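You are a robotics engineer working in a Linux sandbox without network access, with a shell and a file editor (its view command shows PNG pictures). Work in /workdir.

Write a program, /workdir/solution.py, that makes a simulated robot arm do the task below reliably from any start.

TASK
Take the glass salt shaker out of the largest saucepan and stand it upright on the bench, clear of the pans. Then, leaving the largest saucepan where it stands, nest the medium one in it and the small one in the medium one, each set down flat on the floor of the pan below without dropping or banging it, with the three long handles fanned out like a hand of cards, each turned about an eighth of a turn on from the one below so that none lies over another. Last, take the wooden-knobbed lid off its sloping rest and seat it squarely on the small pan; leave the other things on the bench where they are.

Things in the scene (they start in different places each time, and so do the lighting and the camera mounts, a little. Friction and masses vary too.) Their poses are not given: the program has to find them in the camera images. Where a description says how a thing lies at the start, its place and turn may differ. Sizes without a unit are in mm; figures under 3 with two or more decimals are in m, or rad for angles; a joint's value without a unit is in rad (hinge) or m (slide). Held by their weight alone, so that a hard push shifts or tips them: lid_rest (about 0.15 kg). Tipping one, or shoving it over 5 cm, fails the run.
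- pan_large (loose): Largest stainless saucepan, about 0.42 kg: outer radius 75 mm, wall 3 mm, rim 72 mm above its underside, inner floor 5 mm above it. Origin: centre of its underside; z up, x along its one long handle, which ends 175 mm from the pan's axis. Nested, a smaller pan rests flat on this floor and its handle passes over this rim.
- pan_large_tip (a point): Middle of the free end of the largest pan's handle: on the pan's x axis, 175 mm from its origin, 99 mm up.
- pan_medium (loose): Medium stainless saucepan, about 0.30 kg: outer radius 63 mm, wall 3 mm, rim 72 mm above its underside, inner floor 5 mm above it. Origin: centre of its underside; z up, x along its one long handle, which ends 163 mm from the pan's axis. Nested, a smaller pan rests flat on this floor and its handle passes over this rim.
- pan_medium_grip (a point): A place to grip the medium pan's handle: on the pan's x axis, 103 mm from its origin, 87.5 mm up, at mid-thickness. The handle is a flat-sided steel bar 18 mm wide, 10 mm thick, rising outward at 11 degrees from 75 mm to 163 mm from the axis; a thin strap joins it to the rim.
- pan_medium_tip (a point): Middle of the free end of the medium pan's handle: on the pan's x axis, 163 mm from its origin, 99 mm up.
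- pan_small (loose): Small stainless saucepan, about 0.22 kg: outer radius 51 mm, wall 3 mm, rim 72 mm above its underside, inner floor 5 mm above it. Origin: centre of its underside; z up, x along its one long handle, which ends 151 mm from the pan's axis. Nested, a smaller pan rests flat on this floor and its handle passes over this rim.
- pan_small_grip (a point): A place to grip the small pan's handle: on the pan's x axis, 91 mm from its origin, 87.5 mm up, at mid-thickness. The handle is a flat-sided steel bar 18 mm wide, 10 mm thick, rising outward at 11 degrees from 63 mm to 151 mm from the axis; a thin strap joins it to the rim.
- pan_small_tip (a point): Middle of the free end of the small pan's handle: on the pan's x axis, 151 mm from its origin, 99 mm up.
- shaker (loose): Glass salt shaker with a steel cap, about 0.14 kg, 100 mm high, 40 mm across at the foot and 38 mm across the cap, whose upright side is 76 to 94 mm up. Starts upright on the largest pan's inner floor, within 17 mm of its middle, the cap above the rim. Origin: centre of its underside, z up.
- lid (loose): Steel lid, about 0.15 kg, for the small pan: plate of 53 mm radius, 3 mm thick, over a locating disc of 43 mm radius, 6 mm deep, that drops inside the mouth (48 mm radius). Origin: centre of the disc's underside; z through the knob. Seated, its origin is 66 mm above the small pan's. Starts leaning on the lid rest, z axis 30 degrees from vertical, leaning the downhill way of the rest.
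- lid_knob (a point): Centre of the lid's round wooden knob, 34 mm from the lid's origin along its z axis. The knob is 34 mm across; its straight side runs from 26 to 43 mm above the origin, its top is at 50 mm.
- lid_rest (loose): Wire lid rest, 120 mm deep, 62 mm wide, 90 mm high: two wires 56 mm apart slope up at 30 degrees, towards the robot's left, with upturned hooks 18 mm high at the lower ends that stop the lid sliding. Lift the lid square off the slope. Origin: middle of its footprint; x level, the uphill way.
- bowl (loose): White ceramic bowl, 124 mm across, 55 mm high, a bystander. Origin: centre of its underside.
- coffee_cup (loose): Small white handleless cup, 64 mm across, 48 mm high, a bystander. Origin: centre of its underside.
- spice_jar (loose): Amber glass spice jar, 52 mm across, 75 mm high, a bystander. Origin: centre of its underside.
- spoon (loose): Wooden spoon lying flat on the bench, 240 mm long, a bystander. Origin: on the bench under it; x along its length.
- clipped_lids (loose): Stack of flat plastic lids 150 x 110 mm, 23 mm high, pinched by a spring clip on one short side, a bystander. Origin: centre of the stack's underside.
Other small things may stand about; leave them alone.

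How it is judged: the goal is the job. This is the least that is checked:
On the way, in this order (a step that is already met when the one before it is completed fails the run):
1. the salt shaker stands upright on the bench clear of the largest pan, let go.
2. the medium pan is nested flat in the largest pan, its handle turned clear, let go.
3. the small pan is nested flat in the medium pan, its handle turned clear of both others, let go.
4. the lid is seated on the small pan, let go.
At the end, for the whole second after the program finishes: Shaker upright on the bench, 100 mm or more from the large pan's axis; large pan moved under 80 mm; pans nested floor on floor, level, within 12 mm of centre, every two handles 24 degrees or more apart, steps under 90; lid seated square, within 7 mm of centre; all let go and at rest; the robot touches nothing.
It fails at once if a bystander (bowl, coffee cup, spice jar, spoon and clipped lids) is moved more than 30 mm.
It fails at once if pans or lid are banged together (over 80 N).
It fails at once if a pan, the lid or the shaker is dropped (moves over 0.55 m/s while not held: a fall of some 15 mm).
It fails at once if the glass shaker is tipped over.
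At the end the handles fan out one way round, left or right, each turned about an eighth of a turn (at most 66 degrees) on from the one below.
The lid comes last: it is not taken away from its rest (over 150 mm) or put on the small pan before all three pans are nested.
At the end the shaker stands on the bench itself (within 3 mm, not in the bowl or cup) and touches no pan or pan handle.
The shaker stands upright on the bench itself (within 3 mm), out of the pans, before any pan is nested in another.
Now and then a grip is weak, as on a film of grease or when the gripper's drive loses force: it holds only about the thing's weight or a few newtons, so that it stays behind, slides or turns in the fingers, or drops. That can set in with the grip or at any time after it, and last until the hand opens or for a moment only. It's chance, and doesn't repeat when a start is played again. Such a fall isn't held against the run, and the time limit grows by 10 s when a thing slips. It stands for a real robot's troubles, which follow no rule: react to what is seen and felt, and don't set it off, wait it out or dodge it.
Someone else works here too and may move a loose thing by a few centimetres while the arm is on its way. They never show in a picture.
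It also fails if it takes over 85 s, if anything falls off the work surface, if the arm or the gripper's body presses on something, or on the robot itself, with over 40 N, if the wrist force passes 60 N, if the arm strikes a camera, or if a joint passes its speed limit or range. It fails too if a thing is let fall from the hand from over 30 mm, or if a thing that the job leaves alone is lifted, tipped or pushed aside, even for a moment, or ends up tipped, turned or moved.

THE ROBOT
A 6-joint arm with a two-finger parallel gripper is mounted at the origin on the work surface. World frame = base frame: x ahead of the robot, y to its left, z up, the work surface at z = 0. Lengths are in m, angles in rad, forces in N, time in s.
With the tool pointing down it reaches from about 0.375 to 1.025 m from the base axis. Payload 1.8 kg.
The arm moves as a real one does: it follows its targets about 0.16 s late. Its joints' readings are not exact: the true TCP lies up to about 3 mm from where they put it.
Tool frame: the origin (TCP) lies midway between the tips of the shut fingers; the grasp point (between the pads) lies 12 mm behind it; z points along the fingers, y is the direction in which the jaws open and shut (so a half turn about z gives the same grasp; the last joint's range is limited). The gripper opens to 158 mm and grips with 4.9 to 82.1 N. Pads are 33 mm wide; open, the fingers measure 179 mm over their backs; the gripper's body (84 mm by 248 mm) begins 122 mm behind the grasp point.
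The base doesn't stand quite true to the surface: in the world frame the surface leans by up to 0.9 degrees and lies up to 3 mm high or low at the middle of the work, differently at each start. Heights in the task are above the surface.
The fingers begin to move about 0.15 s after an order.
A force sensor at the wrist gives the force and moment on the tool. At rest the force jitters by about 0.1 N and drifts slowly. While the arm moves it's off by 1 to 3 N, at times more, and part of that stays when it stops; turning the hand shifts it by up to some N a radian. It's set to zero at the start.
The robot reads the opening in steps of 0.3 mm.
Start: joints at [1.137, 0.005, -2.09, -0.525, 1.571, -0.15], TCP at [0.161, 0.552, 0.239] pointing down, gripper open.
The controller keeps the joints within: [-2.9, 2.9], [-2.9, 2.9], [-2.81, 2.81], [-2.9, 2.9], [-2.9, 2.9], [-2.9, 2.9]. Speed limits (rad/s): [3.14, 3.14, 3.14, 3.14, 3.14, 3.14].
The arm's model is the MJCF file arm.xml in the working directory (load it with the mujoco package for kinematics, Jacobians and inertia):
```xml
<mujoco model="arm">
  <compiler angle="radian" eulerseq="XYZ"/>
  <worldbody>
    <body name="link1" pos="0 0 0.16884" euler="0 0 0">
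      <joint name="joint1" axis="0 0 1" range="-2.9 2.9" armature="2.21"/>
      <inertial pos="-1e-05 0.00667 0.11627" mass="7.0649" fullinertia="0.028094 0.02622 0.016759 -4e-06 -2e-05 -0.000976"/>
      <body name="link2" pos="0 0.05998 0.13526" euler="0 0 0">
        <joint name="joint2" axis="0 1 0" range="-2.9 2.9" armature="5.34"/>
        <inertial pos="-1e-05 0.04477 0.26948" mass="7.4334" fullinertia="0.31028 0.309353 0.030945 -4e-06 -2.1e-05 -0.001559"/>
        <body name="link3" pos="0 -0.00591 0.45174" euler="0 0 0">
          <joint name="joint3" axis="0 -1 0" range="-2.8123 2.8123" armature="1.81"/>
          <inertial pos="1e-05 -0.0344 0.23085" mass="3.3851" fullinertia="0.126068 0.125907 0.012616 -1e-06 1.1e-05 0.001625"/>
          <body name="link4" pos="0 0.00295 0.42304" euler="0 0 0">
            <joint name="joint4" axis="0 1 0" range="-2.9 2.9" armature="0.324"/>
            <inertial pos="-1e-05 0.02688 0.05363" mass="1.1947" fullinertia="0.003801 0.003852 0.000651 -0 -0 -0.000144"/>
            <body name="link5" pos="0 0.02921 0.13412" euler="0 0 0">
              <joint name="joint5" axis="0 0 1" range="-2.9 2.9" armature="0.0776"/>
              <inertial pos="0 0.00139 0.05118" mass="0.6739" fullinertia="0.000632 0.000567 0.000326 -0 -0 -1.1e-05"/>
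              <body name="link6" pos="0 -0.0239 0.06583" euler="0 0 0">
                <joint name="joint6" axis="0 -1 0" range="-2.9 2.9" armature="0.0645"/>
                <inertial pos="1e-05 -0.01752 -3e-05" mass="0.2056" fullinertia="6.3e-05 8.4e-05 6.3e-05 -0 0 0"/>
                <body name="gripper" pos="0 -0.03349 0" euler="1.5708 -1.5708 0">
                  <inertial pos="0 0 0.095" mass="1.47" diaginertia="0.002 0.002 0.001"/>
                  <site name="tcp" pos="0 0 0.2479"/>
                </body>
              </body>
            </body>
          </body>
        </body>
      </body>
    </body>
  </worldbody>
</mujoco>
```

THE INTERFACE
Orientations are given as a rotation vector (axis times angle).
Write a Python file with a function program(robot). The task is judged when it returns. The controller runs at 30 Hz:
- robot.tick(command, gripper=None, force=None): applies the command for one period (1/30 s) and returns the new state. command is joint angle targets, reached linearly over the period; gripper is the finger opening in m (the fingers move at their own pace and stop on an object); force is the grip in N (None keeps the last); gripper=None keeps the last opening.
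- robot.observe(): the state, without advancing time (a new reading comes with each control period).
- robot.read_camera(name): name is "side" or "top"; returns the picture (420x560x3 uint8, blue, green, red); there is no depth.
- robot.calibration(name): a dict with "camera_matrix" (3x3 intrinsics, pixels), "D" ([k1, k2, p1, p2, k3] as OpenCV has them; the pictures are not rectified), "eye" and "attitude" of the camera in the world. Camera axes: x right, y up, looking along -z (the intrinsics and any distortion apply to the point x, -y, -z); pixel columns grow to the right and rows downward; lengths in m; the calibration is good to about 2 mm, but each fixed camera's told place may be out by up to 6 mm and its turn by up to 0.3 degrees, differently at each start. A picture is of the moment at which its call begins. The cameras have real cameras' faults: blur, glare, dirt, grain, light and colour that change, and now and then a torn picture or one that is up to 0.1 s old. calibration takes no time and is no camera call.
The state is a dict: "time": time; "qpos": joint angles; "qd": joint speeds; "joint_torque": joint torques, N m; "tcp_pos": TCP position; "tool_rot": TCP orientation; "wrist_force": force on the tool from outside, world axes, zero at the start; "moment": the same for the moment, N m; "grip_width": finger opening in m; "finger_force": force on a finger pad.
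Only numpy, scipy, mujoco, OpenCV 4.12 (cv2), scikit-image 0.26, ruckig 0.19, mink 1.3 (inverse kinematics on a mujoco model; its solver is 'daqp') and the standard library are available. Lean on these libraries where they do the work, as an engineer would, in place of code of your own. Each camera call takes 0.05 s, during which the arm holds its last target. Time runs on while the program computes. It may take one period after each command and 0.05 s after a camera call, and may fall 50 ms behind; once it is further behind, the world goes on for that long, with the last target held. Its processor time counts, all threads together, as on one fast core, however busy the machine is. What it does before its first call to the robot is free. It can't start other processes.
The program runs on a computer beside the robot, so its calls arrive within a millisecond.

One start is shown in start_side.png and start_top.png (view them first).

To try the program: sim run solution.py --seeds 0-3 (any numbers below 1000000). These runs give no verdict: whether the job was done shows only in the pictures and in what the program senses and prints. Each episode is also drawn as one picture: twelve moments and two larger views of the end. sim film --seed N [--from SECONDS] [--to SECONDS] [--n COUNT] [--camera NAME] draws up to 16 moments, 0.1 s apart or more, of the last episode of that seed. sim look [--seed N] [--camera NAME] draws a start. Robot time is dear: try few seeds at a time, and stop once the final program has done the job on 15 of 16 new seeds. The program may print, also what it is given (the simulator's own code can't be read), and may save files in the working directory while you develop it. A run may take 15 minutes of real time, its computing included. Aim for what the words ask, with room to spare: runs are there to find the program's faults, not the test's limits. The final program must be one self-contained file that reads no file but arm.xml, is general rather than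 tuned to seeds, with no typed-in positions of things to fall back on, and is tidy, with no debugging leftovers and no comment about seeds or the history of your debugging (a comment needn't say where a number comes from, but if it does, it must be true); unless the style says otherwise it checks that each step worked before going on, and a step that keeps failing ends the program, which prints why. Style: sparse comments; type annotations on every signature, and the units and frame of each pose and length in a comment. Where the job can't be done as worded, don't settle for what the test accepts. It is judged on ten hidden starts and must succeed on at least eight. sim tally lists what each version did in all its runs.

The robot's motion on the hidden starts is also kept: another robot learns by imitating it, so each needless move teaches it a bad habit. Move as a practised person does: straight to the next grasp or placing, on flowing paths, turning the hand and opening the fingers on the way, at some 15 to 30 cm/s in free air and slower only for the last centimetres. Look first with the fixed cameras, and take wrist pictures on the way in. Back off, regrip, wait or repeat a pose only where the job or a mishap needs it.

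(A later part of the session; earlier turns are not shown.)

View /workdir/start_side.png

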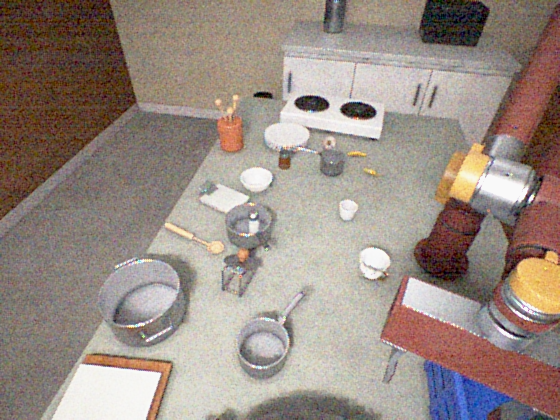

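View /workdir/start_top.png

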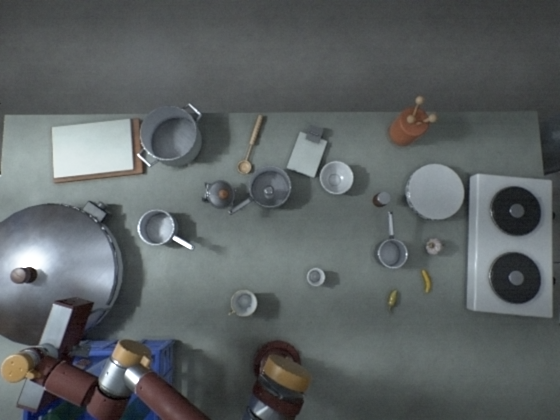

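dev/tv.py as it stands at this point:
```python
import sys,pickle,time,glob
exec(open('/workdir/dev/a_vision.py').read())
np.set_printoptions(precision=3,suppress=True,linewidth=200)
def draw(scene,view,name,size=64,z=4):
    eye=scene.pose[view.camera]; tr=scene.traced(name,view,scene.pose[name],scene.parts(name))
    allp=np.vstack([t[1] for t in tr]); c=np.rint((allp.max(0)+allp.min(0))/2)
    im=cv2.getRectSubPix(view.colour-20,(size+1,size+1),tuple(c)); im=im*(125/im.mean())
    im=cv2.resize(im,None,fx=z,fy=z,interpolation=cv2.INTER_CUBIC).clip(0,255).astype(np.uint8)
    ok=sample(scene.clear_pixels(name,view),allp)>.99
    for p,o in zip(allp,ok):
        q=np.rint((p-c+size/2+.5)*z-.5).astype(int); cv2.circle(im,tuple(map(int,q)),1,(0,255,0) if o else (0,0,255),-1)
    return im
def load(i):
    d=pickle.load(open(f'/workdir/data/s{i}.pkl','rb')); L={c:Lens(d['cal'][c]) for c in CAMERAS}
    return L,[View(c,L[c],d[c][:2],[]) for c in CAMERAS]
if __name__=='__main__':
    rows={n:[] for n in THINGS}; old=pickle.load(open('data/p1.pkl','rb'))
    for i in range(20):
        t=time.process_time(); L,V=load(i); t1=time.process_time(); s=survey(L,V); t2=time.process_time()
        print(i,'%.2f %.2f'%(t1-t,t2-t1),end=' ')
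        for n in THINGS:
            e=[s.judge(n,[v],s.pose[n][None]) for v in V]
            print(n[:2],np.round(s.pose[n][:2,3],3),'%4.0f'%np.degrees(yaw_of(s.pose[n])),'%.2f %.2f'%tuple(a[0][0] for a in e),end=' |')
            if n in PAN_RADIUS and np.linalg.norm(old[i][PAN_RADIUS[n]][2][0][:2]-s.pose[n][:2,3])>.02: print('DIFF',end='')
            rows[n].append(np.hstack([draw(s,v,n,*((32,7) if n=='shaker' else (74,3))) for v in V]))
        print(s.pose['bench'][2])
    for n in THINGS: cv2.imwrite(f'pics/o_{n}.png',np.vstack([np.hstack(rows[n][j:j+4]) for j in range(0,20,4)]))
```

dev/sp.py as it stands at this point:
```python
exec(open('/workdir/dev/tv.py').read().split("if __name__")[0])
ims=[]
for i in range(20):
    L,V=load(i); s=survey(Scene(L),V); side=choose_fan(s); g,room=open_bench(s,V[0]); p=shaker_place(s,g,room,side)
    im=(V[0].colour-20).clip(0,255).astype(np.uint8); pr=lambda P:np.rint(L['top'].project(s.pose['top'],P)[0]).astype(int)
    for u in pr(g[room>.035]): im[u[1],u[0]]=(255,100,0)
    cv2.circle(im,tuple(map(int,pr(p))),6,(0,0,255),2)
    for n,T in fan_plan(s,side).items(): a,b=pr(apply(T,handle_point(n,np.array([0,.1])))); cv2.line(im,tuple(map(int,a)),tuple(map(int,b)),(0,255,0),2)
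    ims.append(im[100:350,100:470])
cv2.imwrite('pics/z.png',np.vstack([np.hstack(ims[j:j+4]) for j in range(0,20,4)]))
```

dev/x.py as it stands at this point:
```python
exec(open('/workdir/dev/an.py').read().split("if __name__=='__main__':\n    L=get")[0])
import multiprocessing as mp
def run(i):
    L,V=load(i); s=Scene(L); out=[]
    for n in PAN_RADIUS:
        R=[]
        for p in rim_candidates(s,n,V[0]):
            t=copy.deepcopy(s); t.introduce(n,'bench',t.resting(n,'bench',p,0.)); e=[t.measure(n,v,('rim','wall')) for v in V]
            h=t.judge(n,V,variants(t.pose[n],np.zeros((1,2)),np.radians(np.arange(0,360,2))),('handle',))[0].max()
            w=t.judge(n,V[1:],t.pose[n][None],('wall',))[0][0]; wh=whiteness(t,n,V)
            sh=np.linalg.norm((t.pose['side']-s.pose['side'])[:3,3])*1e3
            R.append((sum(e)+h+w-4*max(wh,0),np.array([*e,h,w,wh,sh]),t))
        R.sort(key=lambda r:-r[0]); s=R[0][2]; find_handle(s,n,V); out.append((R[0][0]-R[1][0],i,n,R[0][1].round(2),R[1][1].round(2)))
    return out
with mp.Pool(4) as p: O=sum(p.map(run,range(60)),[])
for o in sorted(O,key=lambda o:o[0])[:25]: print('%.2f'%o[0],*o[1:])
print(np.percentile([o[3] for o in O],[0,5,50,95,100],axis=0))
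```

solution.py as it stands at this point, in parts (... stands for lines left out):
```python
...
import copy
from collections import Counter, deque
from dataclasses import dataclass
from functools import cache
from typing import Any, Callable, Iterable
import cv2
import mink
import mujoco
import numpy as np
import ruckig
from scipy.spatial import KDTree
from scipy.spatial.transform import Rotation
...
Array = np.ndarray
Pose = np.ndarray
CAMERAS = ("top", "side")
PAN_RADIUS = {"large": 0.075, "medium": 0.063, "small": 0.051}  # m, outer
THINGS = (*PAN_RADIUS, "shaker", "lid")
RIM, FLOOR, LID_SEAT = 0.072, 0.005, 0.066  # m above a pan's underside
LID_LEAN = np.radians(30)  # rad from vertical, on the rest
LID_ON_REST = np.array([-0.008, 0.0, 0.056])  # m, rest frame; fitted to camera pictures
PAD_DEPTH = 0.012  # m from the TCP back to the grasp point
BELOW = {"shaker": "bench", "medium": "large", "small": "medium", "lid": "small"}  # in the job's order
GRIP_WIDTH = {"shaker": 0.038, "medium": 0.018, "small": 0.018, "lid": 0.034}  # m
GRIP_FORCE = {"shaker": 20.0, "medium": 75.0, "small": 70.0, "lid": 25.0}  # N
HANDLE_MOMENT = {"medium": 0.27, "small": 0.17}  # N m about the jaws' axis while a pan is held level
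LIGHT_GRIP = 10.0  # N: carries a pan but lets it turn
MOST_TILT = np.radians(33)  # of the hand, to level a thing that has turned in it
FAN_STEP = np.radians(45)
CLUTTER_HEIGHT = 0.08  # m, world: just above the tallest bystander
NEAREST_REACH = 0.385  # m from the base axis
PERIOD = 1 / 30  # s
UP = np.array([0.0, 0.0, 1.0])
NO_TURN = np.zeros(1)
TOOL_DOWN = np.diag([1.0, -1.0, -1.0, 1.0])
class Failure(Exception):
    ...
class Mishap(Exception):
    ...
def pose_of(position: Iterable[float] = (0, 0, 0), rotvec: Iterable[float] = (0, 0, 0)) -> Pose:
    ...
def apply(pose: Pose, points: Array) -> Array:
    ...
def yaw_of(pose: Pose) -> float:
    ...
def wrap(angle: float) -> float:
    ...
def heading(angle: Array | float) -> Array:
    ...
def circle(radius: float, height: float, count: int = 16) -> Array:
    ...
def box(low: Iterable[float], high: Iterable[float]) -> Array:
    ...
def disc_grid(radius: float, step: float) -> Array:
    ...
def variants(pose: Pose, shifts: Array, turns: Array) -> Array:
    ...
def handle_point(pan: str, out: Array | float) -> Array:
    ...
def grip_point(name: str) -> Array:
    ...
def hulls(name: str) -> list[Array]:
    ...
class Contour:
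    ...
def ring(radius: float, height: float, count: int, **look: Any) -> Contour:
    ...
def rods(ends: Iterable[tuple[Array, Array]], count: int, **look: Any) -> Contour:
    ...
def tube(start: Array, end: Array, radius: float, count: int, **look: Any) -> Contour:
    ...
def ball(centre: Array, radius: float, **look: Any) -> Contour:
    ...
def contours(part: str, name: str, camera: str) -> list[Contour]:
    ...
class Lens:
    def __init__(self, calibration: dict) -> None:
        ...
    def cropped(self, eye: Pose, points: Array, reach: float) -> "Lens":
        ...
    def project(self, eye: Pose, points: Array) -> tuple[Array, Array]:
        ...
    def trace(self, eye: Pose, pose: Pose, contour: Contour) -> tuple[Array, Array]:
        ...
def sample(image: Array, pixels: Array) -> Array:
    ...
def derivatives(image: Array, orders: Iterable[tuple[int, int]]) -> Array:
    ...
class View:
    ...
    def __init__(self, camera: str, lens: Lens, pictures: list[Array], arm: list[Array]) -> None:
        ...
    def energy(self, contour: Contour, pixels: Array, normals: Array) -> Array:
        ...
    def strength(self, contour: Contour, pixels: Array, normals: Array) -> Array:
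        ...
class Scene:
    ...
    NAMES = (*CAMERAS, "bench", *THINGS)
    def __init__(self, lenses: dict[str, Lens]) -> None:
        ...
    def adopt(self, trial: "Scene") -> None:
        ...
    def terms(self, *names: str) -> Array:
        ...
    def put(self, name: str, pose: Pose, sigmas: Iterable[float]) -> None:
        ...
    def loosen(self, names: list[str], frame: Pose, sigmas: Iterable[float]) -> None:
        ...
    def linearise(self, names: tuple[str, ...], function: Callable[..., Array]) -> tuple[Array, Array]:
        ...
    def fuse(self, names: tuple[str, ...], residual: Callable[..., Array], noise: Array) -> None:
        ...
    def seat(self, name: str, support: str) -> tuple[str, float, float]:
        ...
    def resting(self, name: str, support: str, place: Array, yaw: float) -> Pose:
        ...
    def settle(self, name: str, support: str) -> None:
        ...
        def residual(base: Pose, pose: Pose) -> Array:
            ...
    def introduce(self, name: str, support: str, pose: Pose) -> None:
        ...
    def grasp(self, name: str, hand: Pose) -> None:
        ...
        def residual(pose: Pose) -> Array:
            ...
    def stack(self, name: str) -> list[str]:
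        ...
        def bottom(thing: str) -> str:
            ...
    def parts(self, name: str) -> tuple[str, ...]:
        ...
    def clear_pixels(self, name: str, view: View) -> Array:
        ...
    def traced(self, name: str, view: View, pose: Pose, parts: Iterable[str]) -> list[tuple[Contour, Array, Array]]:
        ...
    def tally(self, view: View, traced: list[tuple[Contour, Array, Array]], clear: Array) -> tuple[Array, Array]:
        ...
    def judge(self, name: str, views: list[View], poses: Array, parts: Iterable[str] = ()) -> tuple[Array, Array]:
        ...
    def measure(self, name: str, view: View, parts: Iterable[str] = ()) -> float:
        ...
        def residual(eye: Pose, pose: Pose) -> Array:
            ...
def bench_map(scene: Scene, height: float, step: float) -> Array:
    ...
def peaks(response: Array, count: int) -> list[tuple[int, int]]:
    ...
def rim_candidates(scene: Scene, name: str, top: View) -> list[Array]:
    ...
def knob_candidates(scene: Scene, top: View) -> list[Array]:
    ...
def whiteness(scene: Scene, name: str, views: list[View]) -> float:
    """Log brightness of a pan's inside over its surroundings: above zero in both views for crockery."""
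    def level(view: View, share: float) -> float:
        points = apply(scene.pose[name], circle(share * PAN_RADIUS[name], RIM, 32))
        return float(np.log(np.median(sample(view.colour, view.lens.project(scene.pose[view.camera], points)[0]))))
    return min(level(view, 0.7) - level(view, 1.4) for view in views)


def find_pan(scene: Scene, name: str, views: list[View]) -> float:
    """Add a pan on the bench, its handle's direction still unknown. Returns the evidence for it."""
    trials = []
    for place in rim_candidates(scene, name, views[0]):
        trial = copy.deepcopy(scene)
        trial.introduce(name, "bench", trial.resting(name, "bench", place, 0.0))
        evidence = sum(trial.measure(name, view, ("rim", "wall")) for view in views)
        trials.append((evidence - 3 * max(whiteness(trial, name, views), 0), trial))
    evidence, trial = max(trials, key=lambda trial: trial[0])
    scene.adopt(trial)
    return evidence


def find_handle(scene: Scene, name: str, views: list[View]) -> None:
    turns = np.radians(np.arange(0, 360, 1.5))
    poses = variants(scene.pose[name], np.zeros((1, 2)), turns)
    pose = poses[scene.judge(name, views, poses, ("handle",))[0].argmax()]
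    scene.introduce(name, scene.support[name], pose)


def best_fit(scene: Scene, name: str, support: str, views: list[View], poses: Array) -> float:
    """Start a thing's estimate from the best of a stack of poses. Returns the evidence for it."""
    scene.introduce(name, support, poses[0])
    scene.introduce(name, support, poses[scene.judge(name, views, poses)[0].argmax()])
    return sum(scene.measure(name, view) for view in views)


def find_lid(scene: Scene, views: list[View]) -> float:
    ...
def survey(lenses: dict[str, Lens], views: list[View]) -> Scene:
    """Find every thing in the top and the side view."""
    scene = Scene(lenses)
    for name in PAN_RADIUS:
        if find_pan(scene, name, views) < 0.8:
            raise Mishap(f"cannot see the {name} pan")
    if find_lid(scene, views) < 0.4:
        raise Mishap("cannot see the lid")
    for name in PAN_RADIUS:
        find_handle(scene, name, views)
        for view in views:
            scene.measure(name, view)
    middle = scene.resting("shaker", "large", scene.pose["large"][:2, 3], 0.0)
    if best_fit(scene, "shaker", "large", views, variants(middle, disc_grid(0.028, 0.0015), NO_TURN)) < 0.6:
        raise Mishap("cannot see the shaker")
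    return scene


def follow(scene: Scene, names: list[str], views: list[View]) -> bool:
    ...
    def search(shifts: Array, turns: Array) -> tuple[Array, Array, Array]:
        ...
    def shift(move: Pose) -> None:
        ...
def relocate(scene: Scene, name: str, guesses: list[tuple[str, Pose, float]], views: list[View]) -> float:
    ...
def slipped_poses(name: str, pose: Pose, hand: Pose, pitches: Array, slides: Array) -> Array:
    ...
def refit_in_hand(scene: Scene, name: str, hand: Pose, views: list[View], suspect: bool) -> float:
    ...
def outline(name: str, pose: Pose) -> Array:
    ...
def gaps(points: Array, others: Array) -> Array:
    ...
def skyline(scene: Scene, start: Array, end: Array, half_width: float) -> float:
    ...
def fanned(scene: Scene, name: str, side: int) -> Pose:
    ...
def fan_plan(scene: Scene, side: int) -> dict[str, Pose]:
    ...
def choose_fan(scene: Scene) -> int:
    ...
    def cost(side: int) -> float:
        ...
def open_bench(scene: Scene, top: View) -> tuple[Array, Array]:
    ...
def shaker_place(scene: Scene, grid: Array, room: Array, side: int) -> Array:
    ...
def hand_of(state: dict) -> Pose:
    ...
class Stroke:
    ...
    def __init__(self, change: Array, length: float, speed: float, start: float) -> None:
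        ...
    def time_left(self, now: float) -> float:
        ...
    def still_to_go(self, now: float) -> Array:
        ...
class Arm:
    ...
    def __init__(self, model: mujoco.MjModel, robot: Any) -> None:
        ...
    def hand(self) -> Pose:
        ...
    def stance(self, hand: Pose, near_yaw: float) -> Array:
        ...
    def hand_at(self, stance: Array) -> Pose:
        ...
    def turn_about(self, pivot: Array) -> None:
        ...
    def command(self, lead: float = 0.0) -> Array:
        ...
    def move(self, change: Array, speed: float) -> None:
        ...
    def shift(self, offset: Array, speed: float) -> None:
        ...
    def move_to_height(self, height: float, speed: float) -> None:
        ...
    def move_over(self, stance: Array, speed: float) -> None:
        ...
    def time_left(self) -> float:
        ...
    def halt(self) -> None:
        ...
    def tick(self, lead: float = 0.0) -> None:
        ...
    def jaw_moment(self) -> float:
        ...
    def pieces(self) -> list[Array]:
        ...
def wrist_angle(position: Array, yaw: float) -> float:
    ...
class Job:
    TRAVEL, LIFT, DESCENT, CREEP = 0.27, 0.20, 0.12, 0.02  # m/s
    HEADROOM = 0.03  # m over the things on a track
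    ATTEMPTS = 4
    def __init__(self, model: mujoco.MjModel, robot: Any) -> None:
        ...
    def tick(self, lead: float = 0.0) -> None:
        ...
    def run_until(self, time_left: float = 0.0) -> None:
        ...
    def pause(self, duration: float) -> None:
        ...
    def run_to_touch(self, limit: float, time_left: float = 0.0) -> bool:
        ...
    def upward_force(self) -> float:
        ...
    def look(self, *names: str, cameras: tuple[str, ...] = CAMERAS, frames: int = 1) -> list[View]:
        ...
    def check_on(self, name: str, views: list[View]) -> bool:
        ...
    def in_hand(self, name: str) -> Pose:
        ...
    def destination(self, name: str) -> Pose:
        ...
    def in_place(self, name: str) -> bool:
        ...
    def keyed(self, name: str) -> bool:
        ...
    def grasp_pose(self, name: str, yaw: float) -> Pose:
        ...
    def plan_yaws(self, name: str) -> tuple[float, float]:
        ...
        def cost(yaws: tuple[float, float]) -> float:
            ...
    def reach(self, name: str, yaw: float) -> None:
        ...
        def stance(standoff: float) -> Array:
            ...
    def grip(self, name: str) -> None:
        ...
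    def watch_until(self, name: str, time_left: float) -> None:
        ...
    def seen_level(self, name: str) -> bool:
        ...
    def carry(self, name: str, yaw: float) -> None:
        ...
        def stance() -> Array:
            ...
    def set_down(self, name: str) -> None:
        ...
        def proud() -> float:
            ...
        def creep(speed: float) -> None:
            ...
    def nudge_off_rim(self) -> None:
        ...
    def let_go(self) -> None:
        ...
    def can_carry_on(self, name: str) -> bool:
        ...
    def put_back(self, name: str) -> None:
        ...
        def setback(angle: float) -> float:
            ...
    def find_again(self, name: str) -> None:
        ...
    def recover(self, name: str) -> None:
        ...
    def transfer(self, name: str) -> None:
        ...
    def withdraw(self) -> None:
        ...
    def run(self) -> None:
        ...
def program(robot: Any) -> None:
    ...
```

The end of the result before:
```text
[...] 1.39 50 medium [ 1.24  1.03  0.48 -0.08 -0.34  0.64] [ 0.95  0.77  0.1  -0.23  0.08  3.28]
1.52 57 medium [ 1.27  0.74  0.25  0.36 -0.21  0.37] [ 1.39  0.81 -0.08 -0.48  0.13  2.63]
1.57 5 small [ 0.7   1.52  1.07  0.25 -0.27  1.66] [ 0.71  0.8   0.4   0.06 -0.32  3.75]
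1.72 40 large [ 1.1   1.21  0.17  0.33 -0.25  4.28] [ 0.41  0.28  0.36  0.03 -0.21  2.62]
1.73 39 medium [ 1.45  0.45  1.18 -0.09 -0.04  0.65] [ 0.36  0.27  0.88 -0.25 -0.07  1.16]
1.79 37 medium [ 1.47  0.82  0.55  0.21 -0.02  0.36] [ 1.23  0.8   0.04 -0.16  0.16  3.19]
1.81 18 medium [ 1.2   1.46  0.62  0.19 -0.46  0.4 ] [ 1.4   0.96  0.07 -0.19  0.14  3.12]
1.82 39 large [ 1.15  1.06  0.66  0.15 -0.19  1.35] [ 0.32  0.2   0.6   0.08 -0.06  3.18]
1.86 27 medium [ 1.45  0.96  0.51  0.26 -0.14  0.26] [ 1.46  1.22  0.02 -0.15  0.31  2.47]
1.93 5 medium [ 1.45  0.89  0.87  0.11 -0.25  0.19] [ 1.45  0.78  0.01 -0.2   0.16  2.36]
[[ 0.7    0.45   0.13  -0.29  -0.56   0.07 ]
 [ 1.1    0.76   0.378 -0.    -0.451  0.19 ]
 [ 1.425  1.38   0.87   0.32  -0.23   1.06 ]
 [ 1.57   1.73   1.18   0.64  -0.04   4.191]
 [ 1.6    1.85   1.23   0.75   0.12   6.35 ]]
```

```bash
cd /workdir; python - <<'E'
s=open('dev/a_vision.py').read()
a=s.index("def find_pan"); b=s.index("def best_fit")
s=s[:a]+'''def find_handle(scene: Scene, name: str, views: list[View]) -> float:
    """Turn a pan to where its handle is seen. Returns the evidence for the handle."""
    poses = variants(scene.pose[name], np.zeros((1, 2)), np.radians(np.arange(0, 360, 1.5)))
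    evidence = scene.judge(name, views, poses, ("handle",))[0]
    scene.introduce(name, scene.support[name], poses[evidence.argmax()])
    return float(evidence.max())


def find_pan(scene: Scene, name: str, views: list[View]) -> float:
    """Add a pan on the bench. Returns the evidence for it."""
    trials = []
    for place in rim_candidates(scene, name, views[0]):
        trial = copy.deepcopy(scene)
        trial.introduce(name, "bench", trial.resting(name, "bench", place, 0.0))
        evidence = sum(trial.measure(name, view, ("rim", "wall")) for view in views)
        # The bowl's rim is like a pan's, but it is white, tapers and has no handle.
        evidence += trial.judge(name, views, trial.pose[name][None], ("wall",))[0][0]
        evidence += 2 * find_handle(trial, name, views) - 4 * max(whiteness(trial, name, views), 0)
        trials.append((evidence, trial))
    evidence, trial = max(trials, key=lambda trial: trial[0])
    scene.adopt(trial)
    return evidence


'''+s[b:]
s=s.replace("if find_pan(scene, name, views) < 0.8","if find_pan(scene, name, views) < 1.5")
s=s.replace('''    if find_lid(scene, views) < 0.4:
        raise Mishap("cannot see the lid")
''','''        for view in views:
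            scene.measure(name, view, ("rim", "wall"))
    if find_lid(scene, views) < 0.4:
        raise Mishap("cannot see the lid")
''')
open('dev/a_vision.py','w').write(s)
E
cat dev/a_vision.py dev/b_motion.py dev/c_job.py > solution.py
cat > dev/sp.py <<'E'
exec(open('/workdir/dev/tv.py').read().split("if __name__")[0])
import multiprocessing as mp
def run(i):
    L,V=load(i); s=survey(L,V); side=choose_fan(s); g,room=open_bench(s,V[0]); p=shaker_place(s,g,room,side)
    im=(V[0].colour-20); im=cv2.resize((im*125/im.mean()).clip(0,255).astype(np.uint8),None,fx=1.25,fy=1.25); pr=lambda P:np.rint(1.25*L['top'].project(s.pose['top'],P)[0]).astype(int)
    for n in THINGS:
        for t in s.traced(n,V[0],s.pose[n],s.parts(n)):
            for u in np.rint(t[1][::2]*1.25).astype(int): im[u[1],u[0]]=(0,255,255)
    cv2.circle(im,tuple(map(int,pr(p))),6,(0,0,255),2)
    for n,T in fan_plan(s,side).items(): a,b=pr(apply(T,handle_point(n,np.array([0,.1])))); cv2.line(im,tuple(map(int,a)),tuple(map(int,b)),(0,255,0),1)
    ev=[s.judge(n,V,s.pose[n][None])[0][0] for n in THINGS]; im=im[180:410,150:540].copy(); cv2.putText(im,str(i),(2,14),0,.5,(255,255,255))
    return im,ev+[np.degrees(yaw_of(s.pose['lid'])),np.linalg.norm((s.pose['shaker']-s.pose['large'])[:2,3])*1e3,min(np.linalg.norm(apply(T,grip_point(n))[0,:2]) for n,T in fan_plan(s,side).items())]
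with mp.Pool(4) as p: O=p.map(run,range(60))
print(np.percentile([o[1] for o in O],[0,5,50,95,100],axis=0)); ims=[o[0] for o in O[20:]]
cv2.imwrite('pics/z.png',np.vstack([np.hstack(ims[j:j+5]) for j in range(0,40,5)]))
E
OPENBLAS_NUM_THREADS=1 python dev/sp.py
```

View /workdir/pics/z.png

```text
[[  2.099   2.118   2.672   2.173   0.981  46.726   0.857   0.389]
 [  2.821   2.482   2.764   2.22    1.334  55.094   3.491   0.404]
 [  3.667   3.77    3.611   2.593   1.991  94.395  14.376   0.491]
 [  4.206   4.198   4.353   2.908   2.446 119.816  20.979   0.676]
 [  4.286   4.252   4.453   3.059   2.692 126.734  23.122   0.691]]
```

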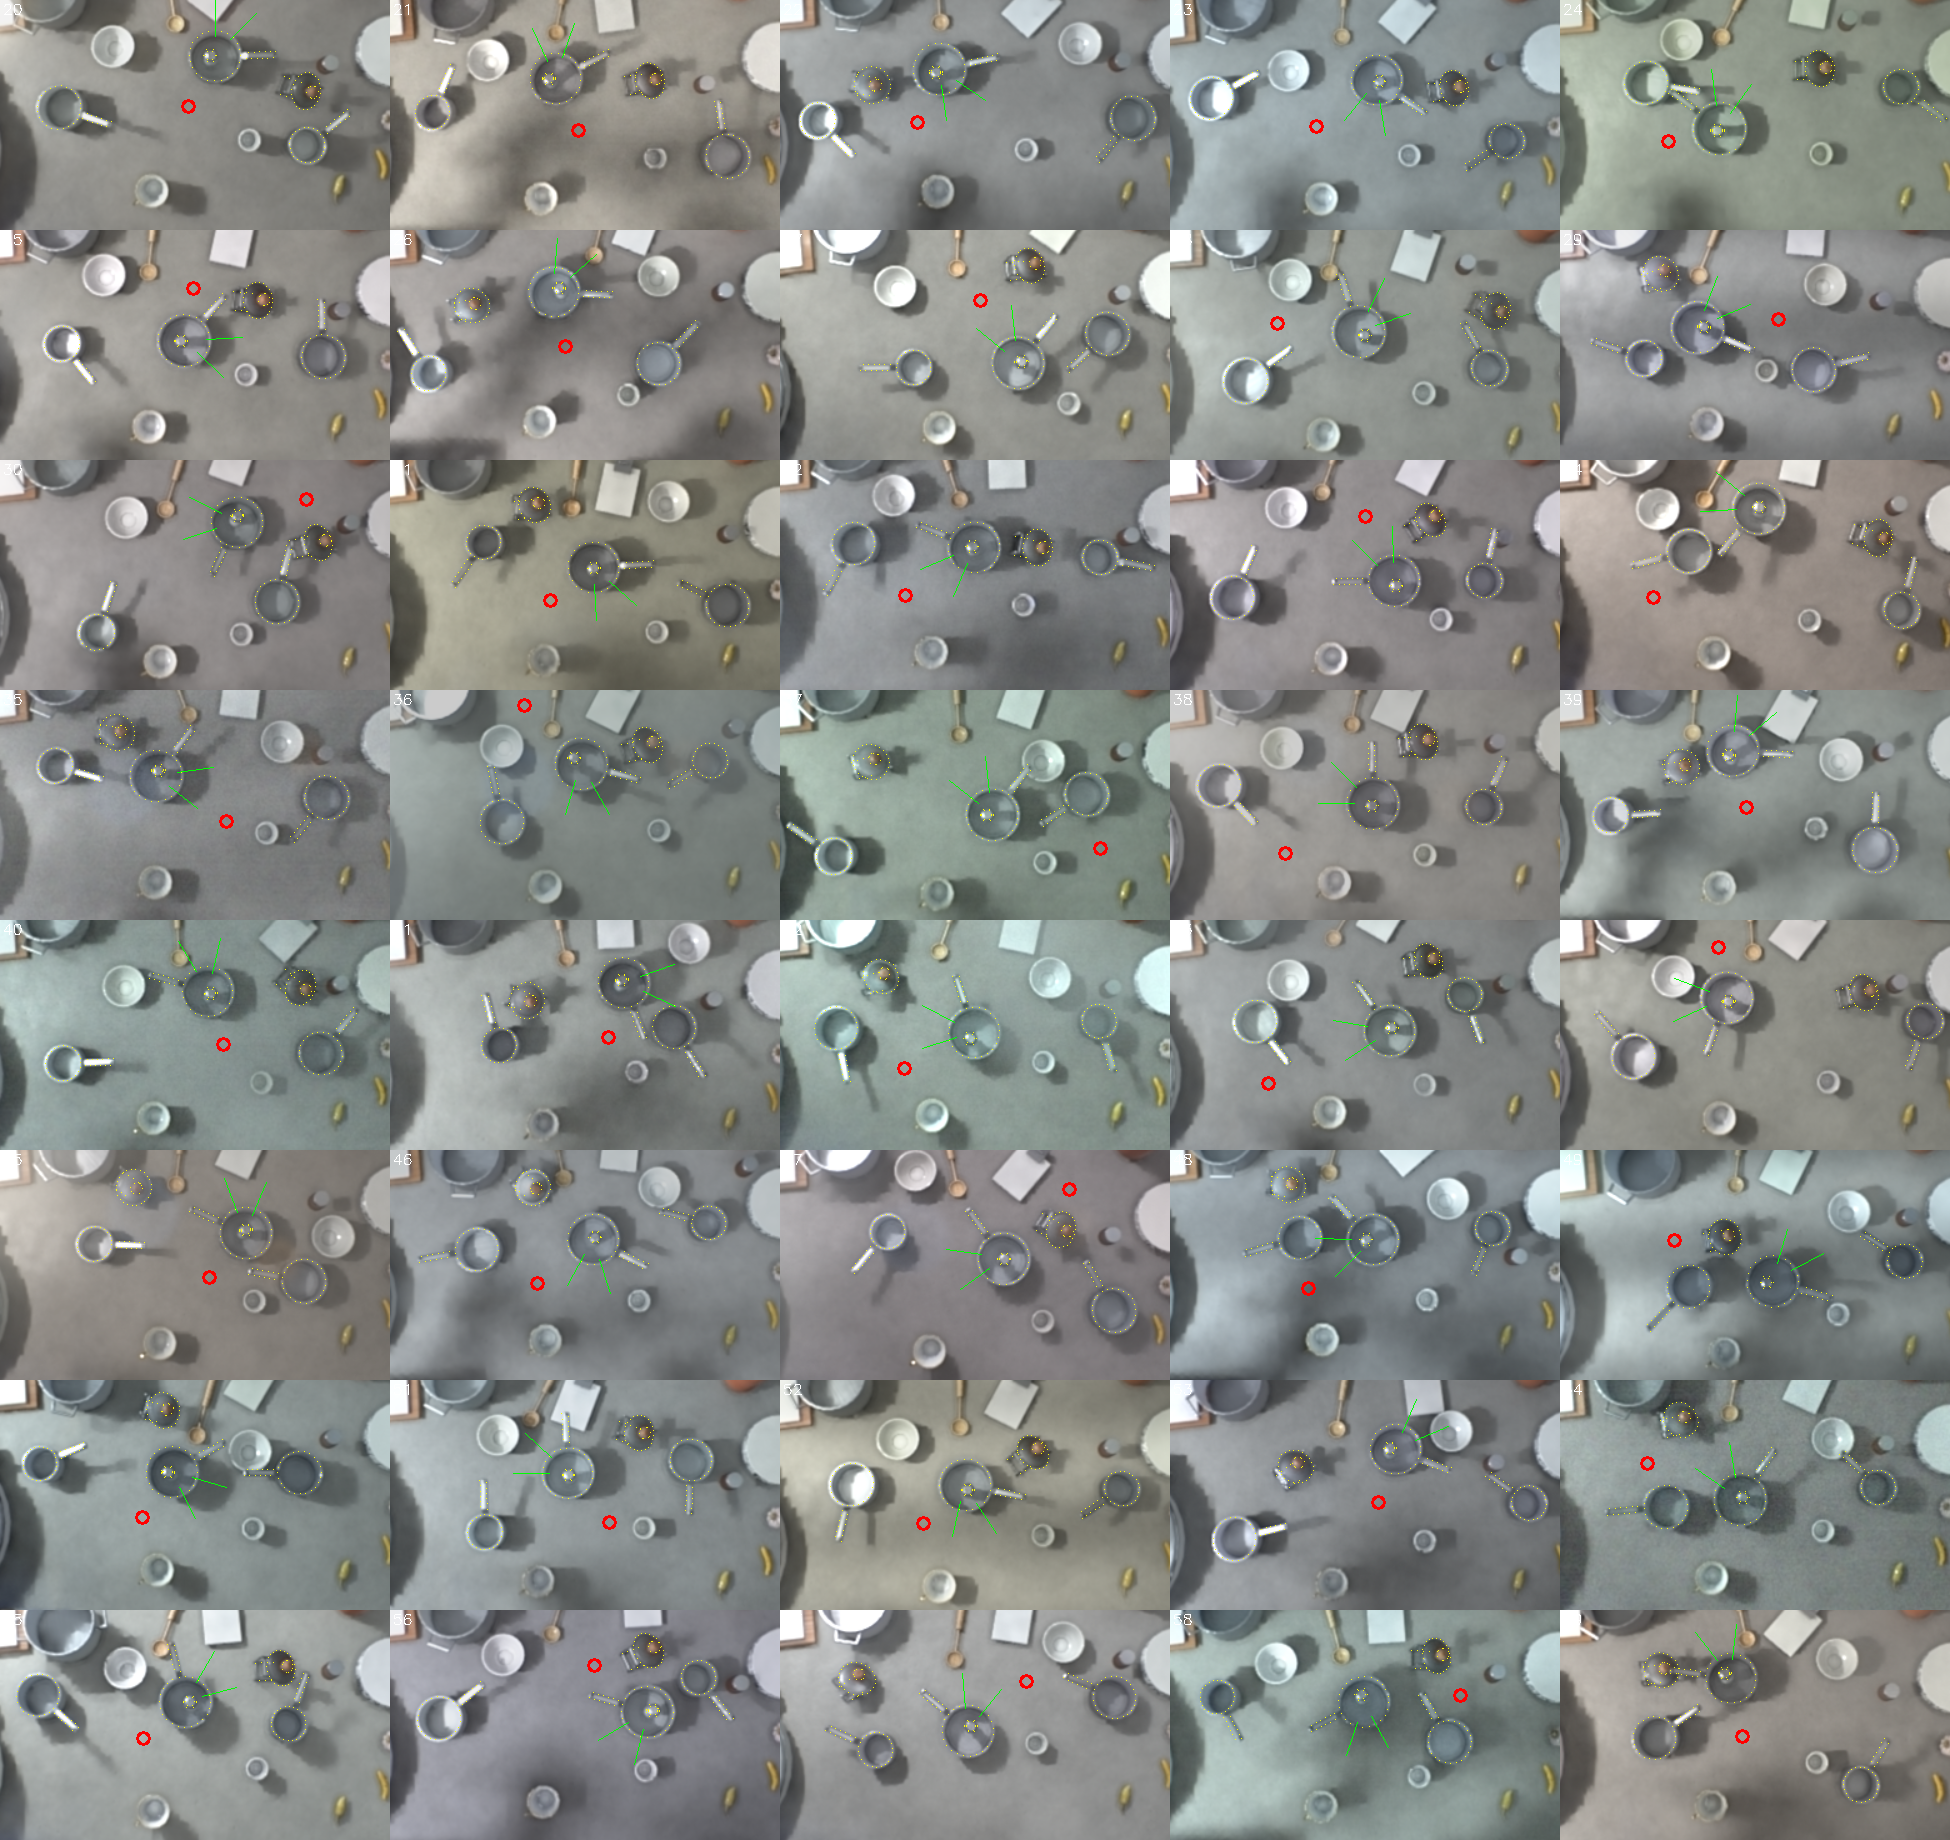

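```bash
cd /workdir; cat > dev/x.py <<'E'
exec(open('/workdir/dev/an.py').read().split("if __name__=='__main__':\n    L=get")[0])
import multiprocessing as mp
def run(i):
    L,V=load(i); return survey(L,V).__dict__
import os
if not os.path.exists('data/scenes.pkl'):
    with mp.Pool(4) as p: pickle.dump(p.map(run,range(60)),open('data/scenes.pkl','wb'))
def dense(n,T):
    if n in PAN_RADIUS:
        h=handle_point(n,np.linspace(0,.1,21)); return apply(T,np.vstack([circle(PAN_RADIUS[n],RIM,64)]+[h+[0,a,b] for a in(-.009,.009) for b in(-.005,.005)]))
    if n=='lid': return np.vstack([outline(n,T),apply(T,circle(.053,.0075,48))])
    return outline(n,T)
def bd(P,lo,hi): return np.linalg.norm(np.maximum(np.maximum(lo-P,P-hi),0),axis=1).min()
O=[]
for i,d in enumerate(pickle.load(open('data/scenes.pkl','rb'))):
    s=mkscene(d); plan=fan_plan(s,choose_fan(s)); cur={n:s.pose[n] for n in('large','medium','small','lid')}
    for n in('medium','small','lid'):
        for what,T in (('pick',s.pose[n]),('place',plan.get(n))):
            if T is None: continue
            H=T@pose_of(grip_point(n)); P=apply(np.linalg.inv(H),np.vstack([dense(k,v) for k,v in cur.items() if k!=n and not(what=='place' and k in('large','medium'))]))
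            w=GRIP_WIDTH[n]/2+.017+.011; O.append((bd(P,np.array([-.017,-w,-.012]),np.array([.017,w,.12])),i,n,what,'fingers'))
            P=apply(np.linalg.inv(T),np.vstack([dense(k,v) for k,v in cur.items() if k!=n and not(what=='place' and k in('large','medium'))]))
            if n=='lid': Q=P[(P[:,2]>0)&(P[:,2]<.06)]; O.append((np.hypot(*Q[:,:2].T).min(initial=1)-.053,i,n,what,'plate'))
            elif what=='pick': O.append((np.hypot(*P[:,:2].T).min()-PAN_RADIUS[n],i,n,what,'body'))
            else: O.append((bd(P,np.array([.06,-.009,.08]),np.array([PAN_RADIUS[n]+.1,.009,.3])),i,n,what,'handle'))
        if n in plan: cur[n]=plan[n]
for o in sorted(O)[:25]: print('%.0f'%(o[0]*1e3),*o[1:])
E
OPENBLAS_NUM_THREADS=1 python dev/x.py
```

```text
-45 59 lid pick plate
-17 2 medium pick body
0 24 medium pick fingers
0 59 lid pick fingers
9 18 small pick fingers
10 24 medium pick body
10 39 lid pick plate
13 4 lid pick fingers
14 30 medium pick fingers
15 41 small pick fingers
17 34 medium pick body
17 55 small pick fingers
19 28 small pick fingers
22 45 medium pick fingers
26 41 medium pick body
27 13 medium pick fingers
30 33 small place fingers
31 35 lid pick plate
32 0 lid pick plate
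34 33 small place handle
35 10 small pick fingers
36 0 lid pick fingers
37 19 medium pick fingers
38 15 lid pick fingers
39 6 medium pick fingers
```

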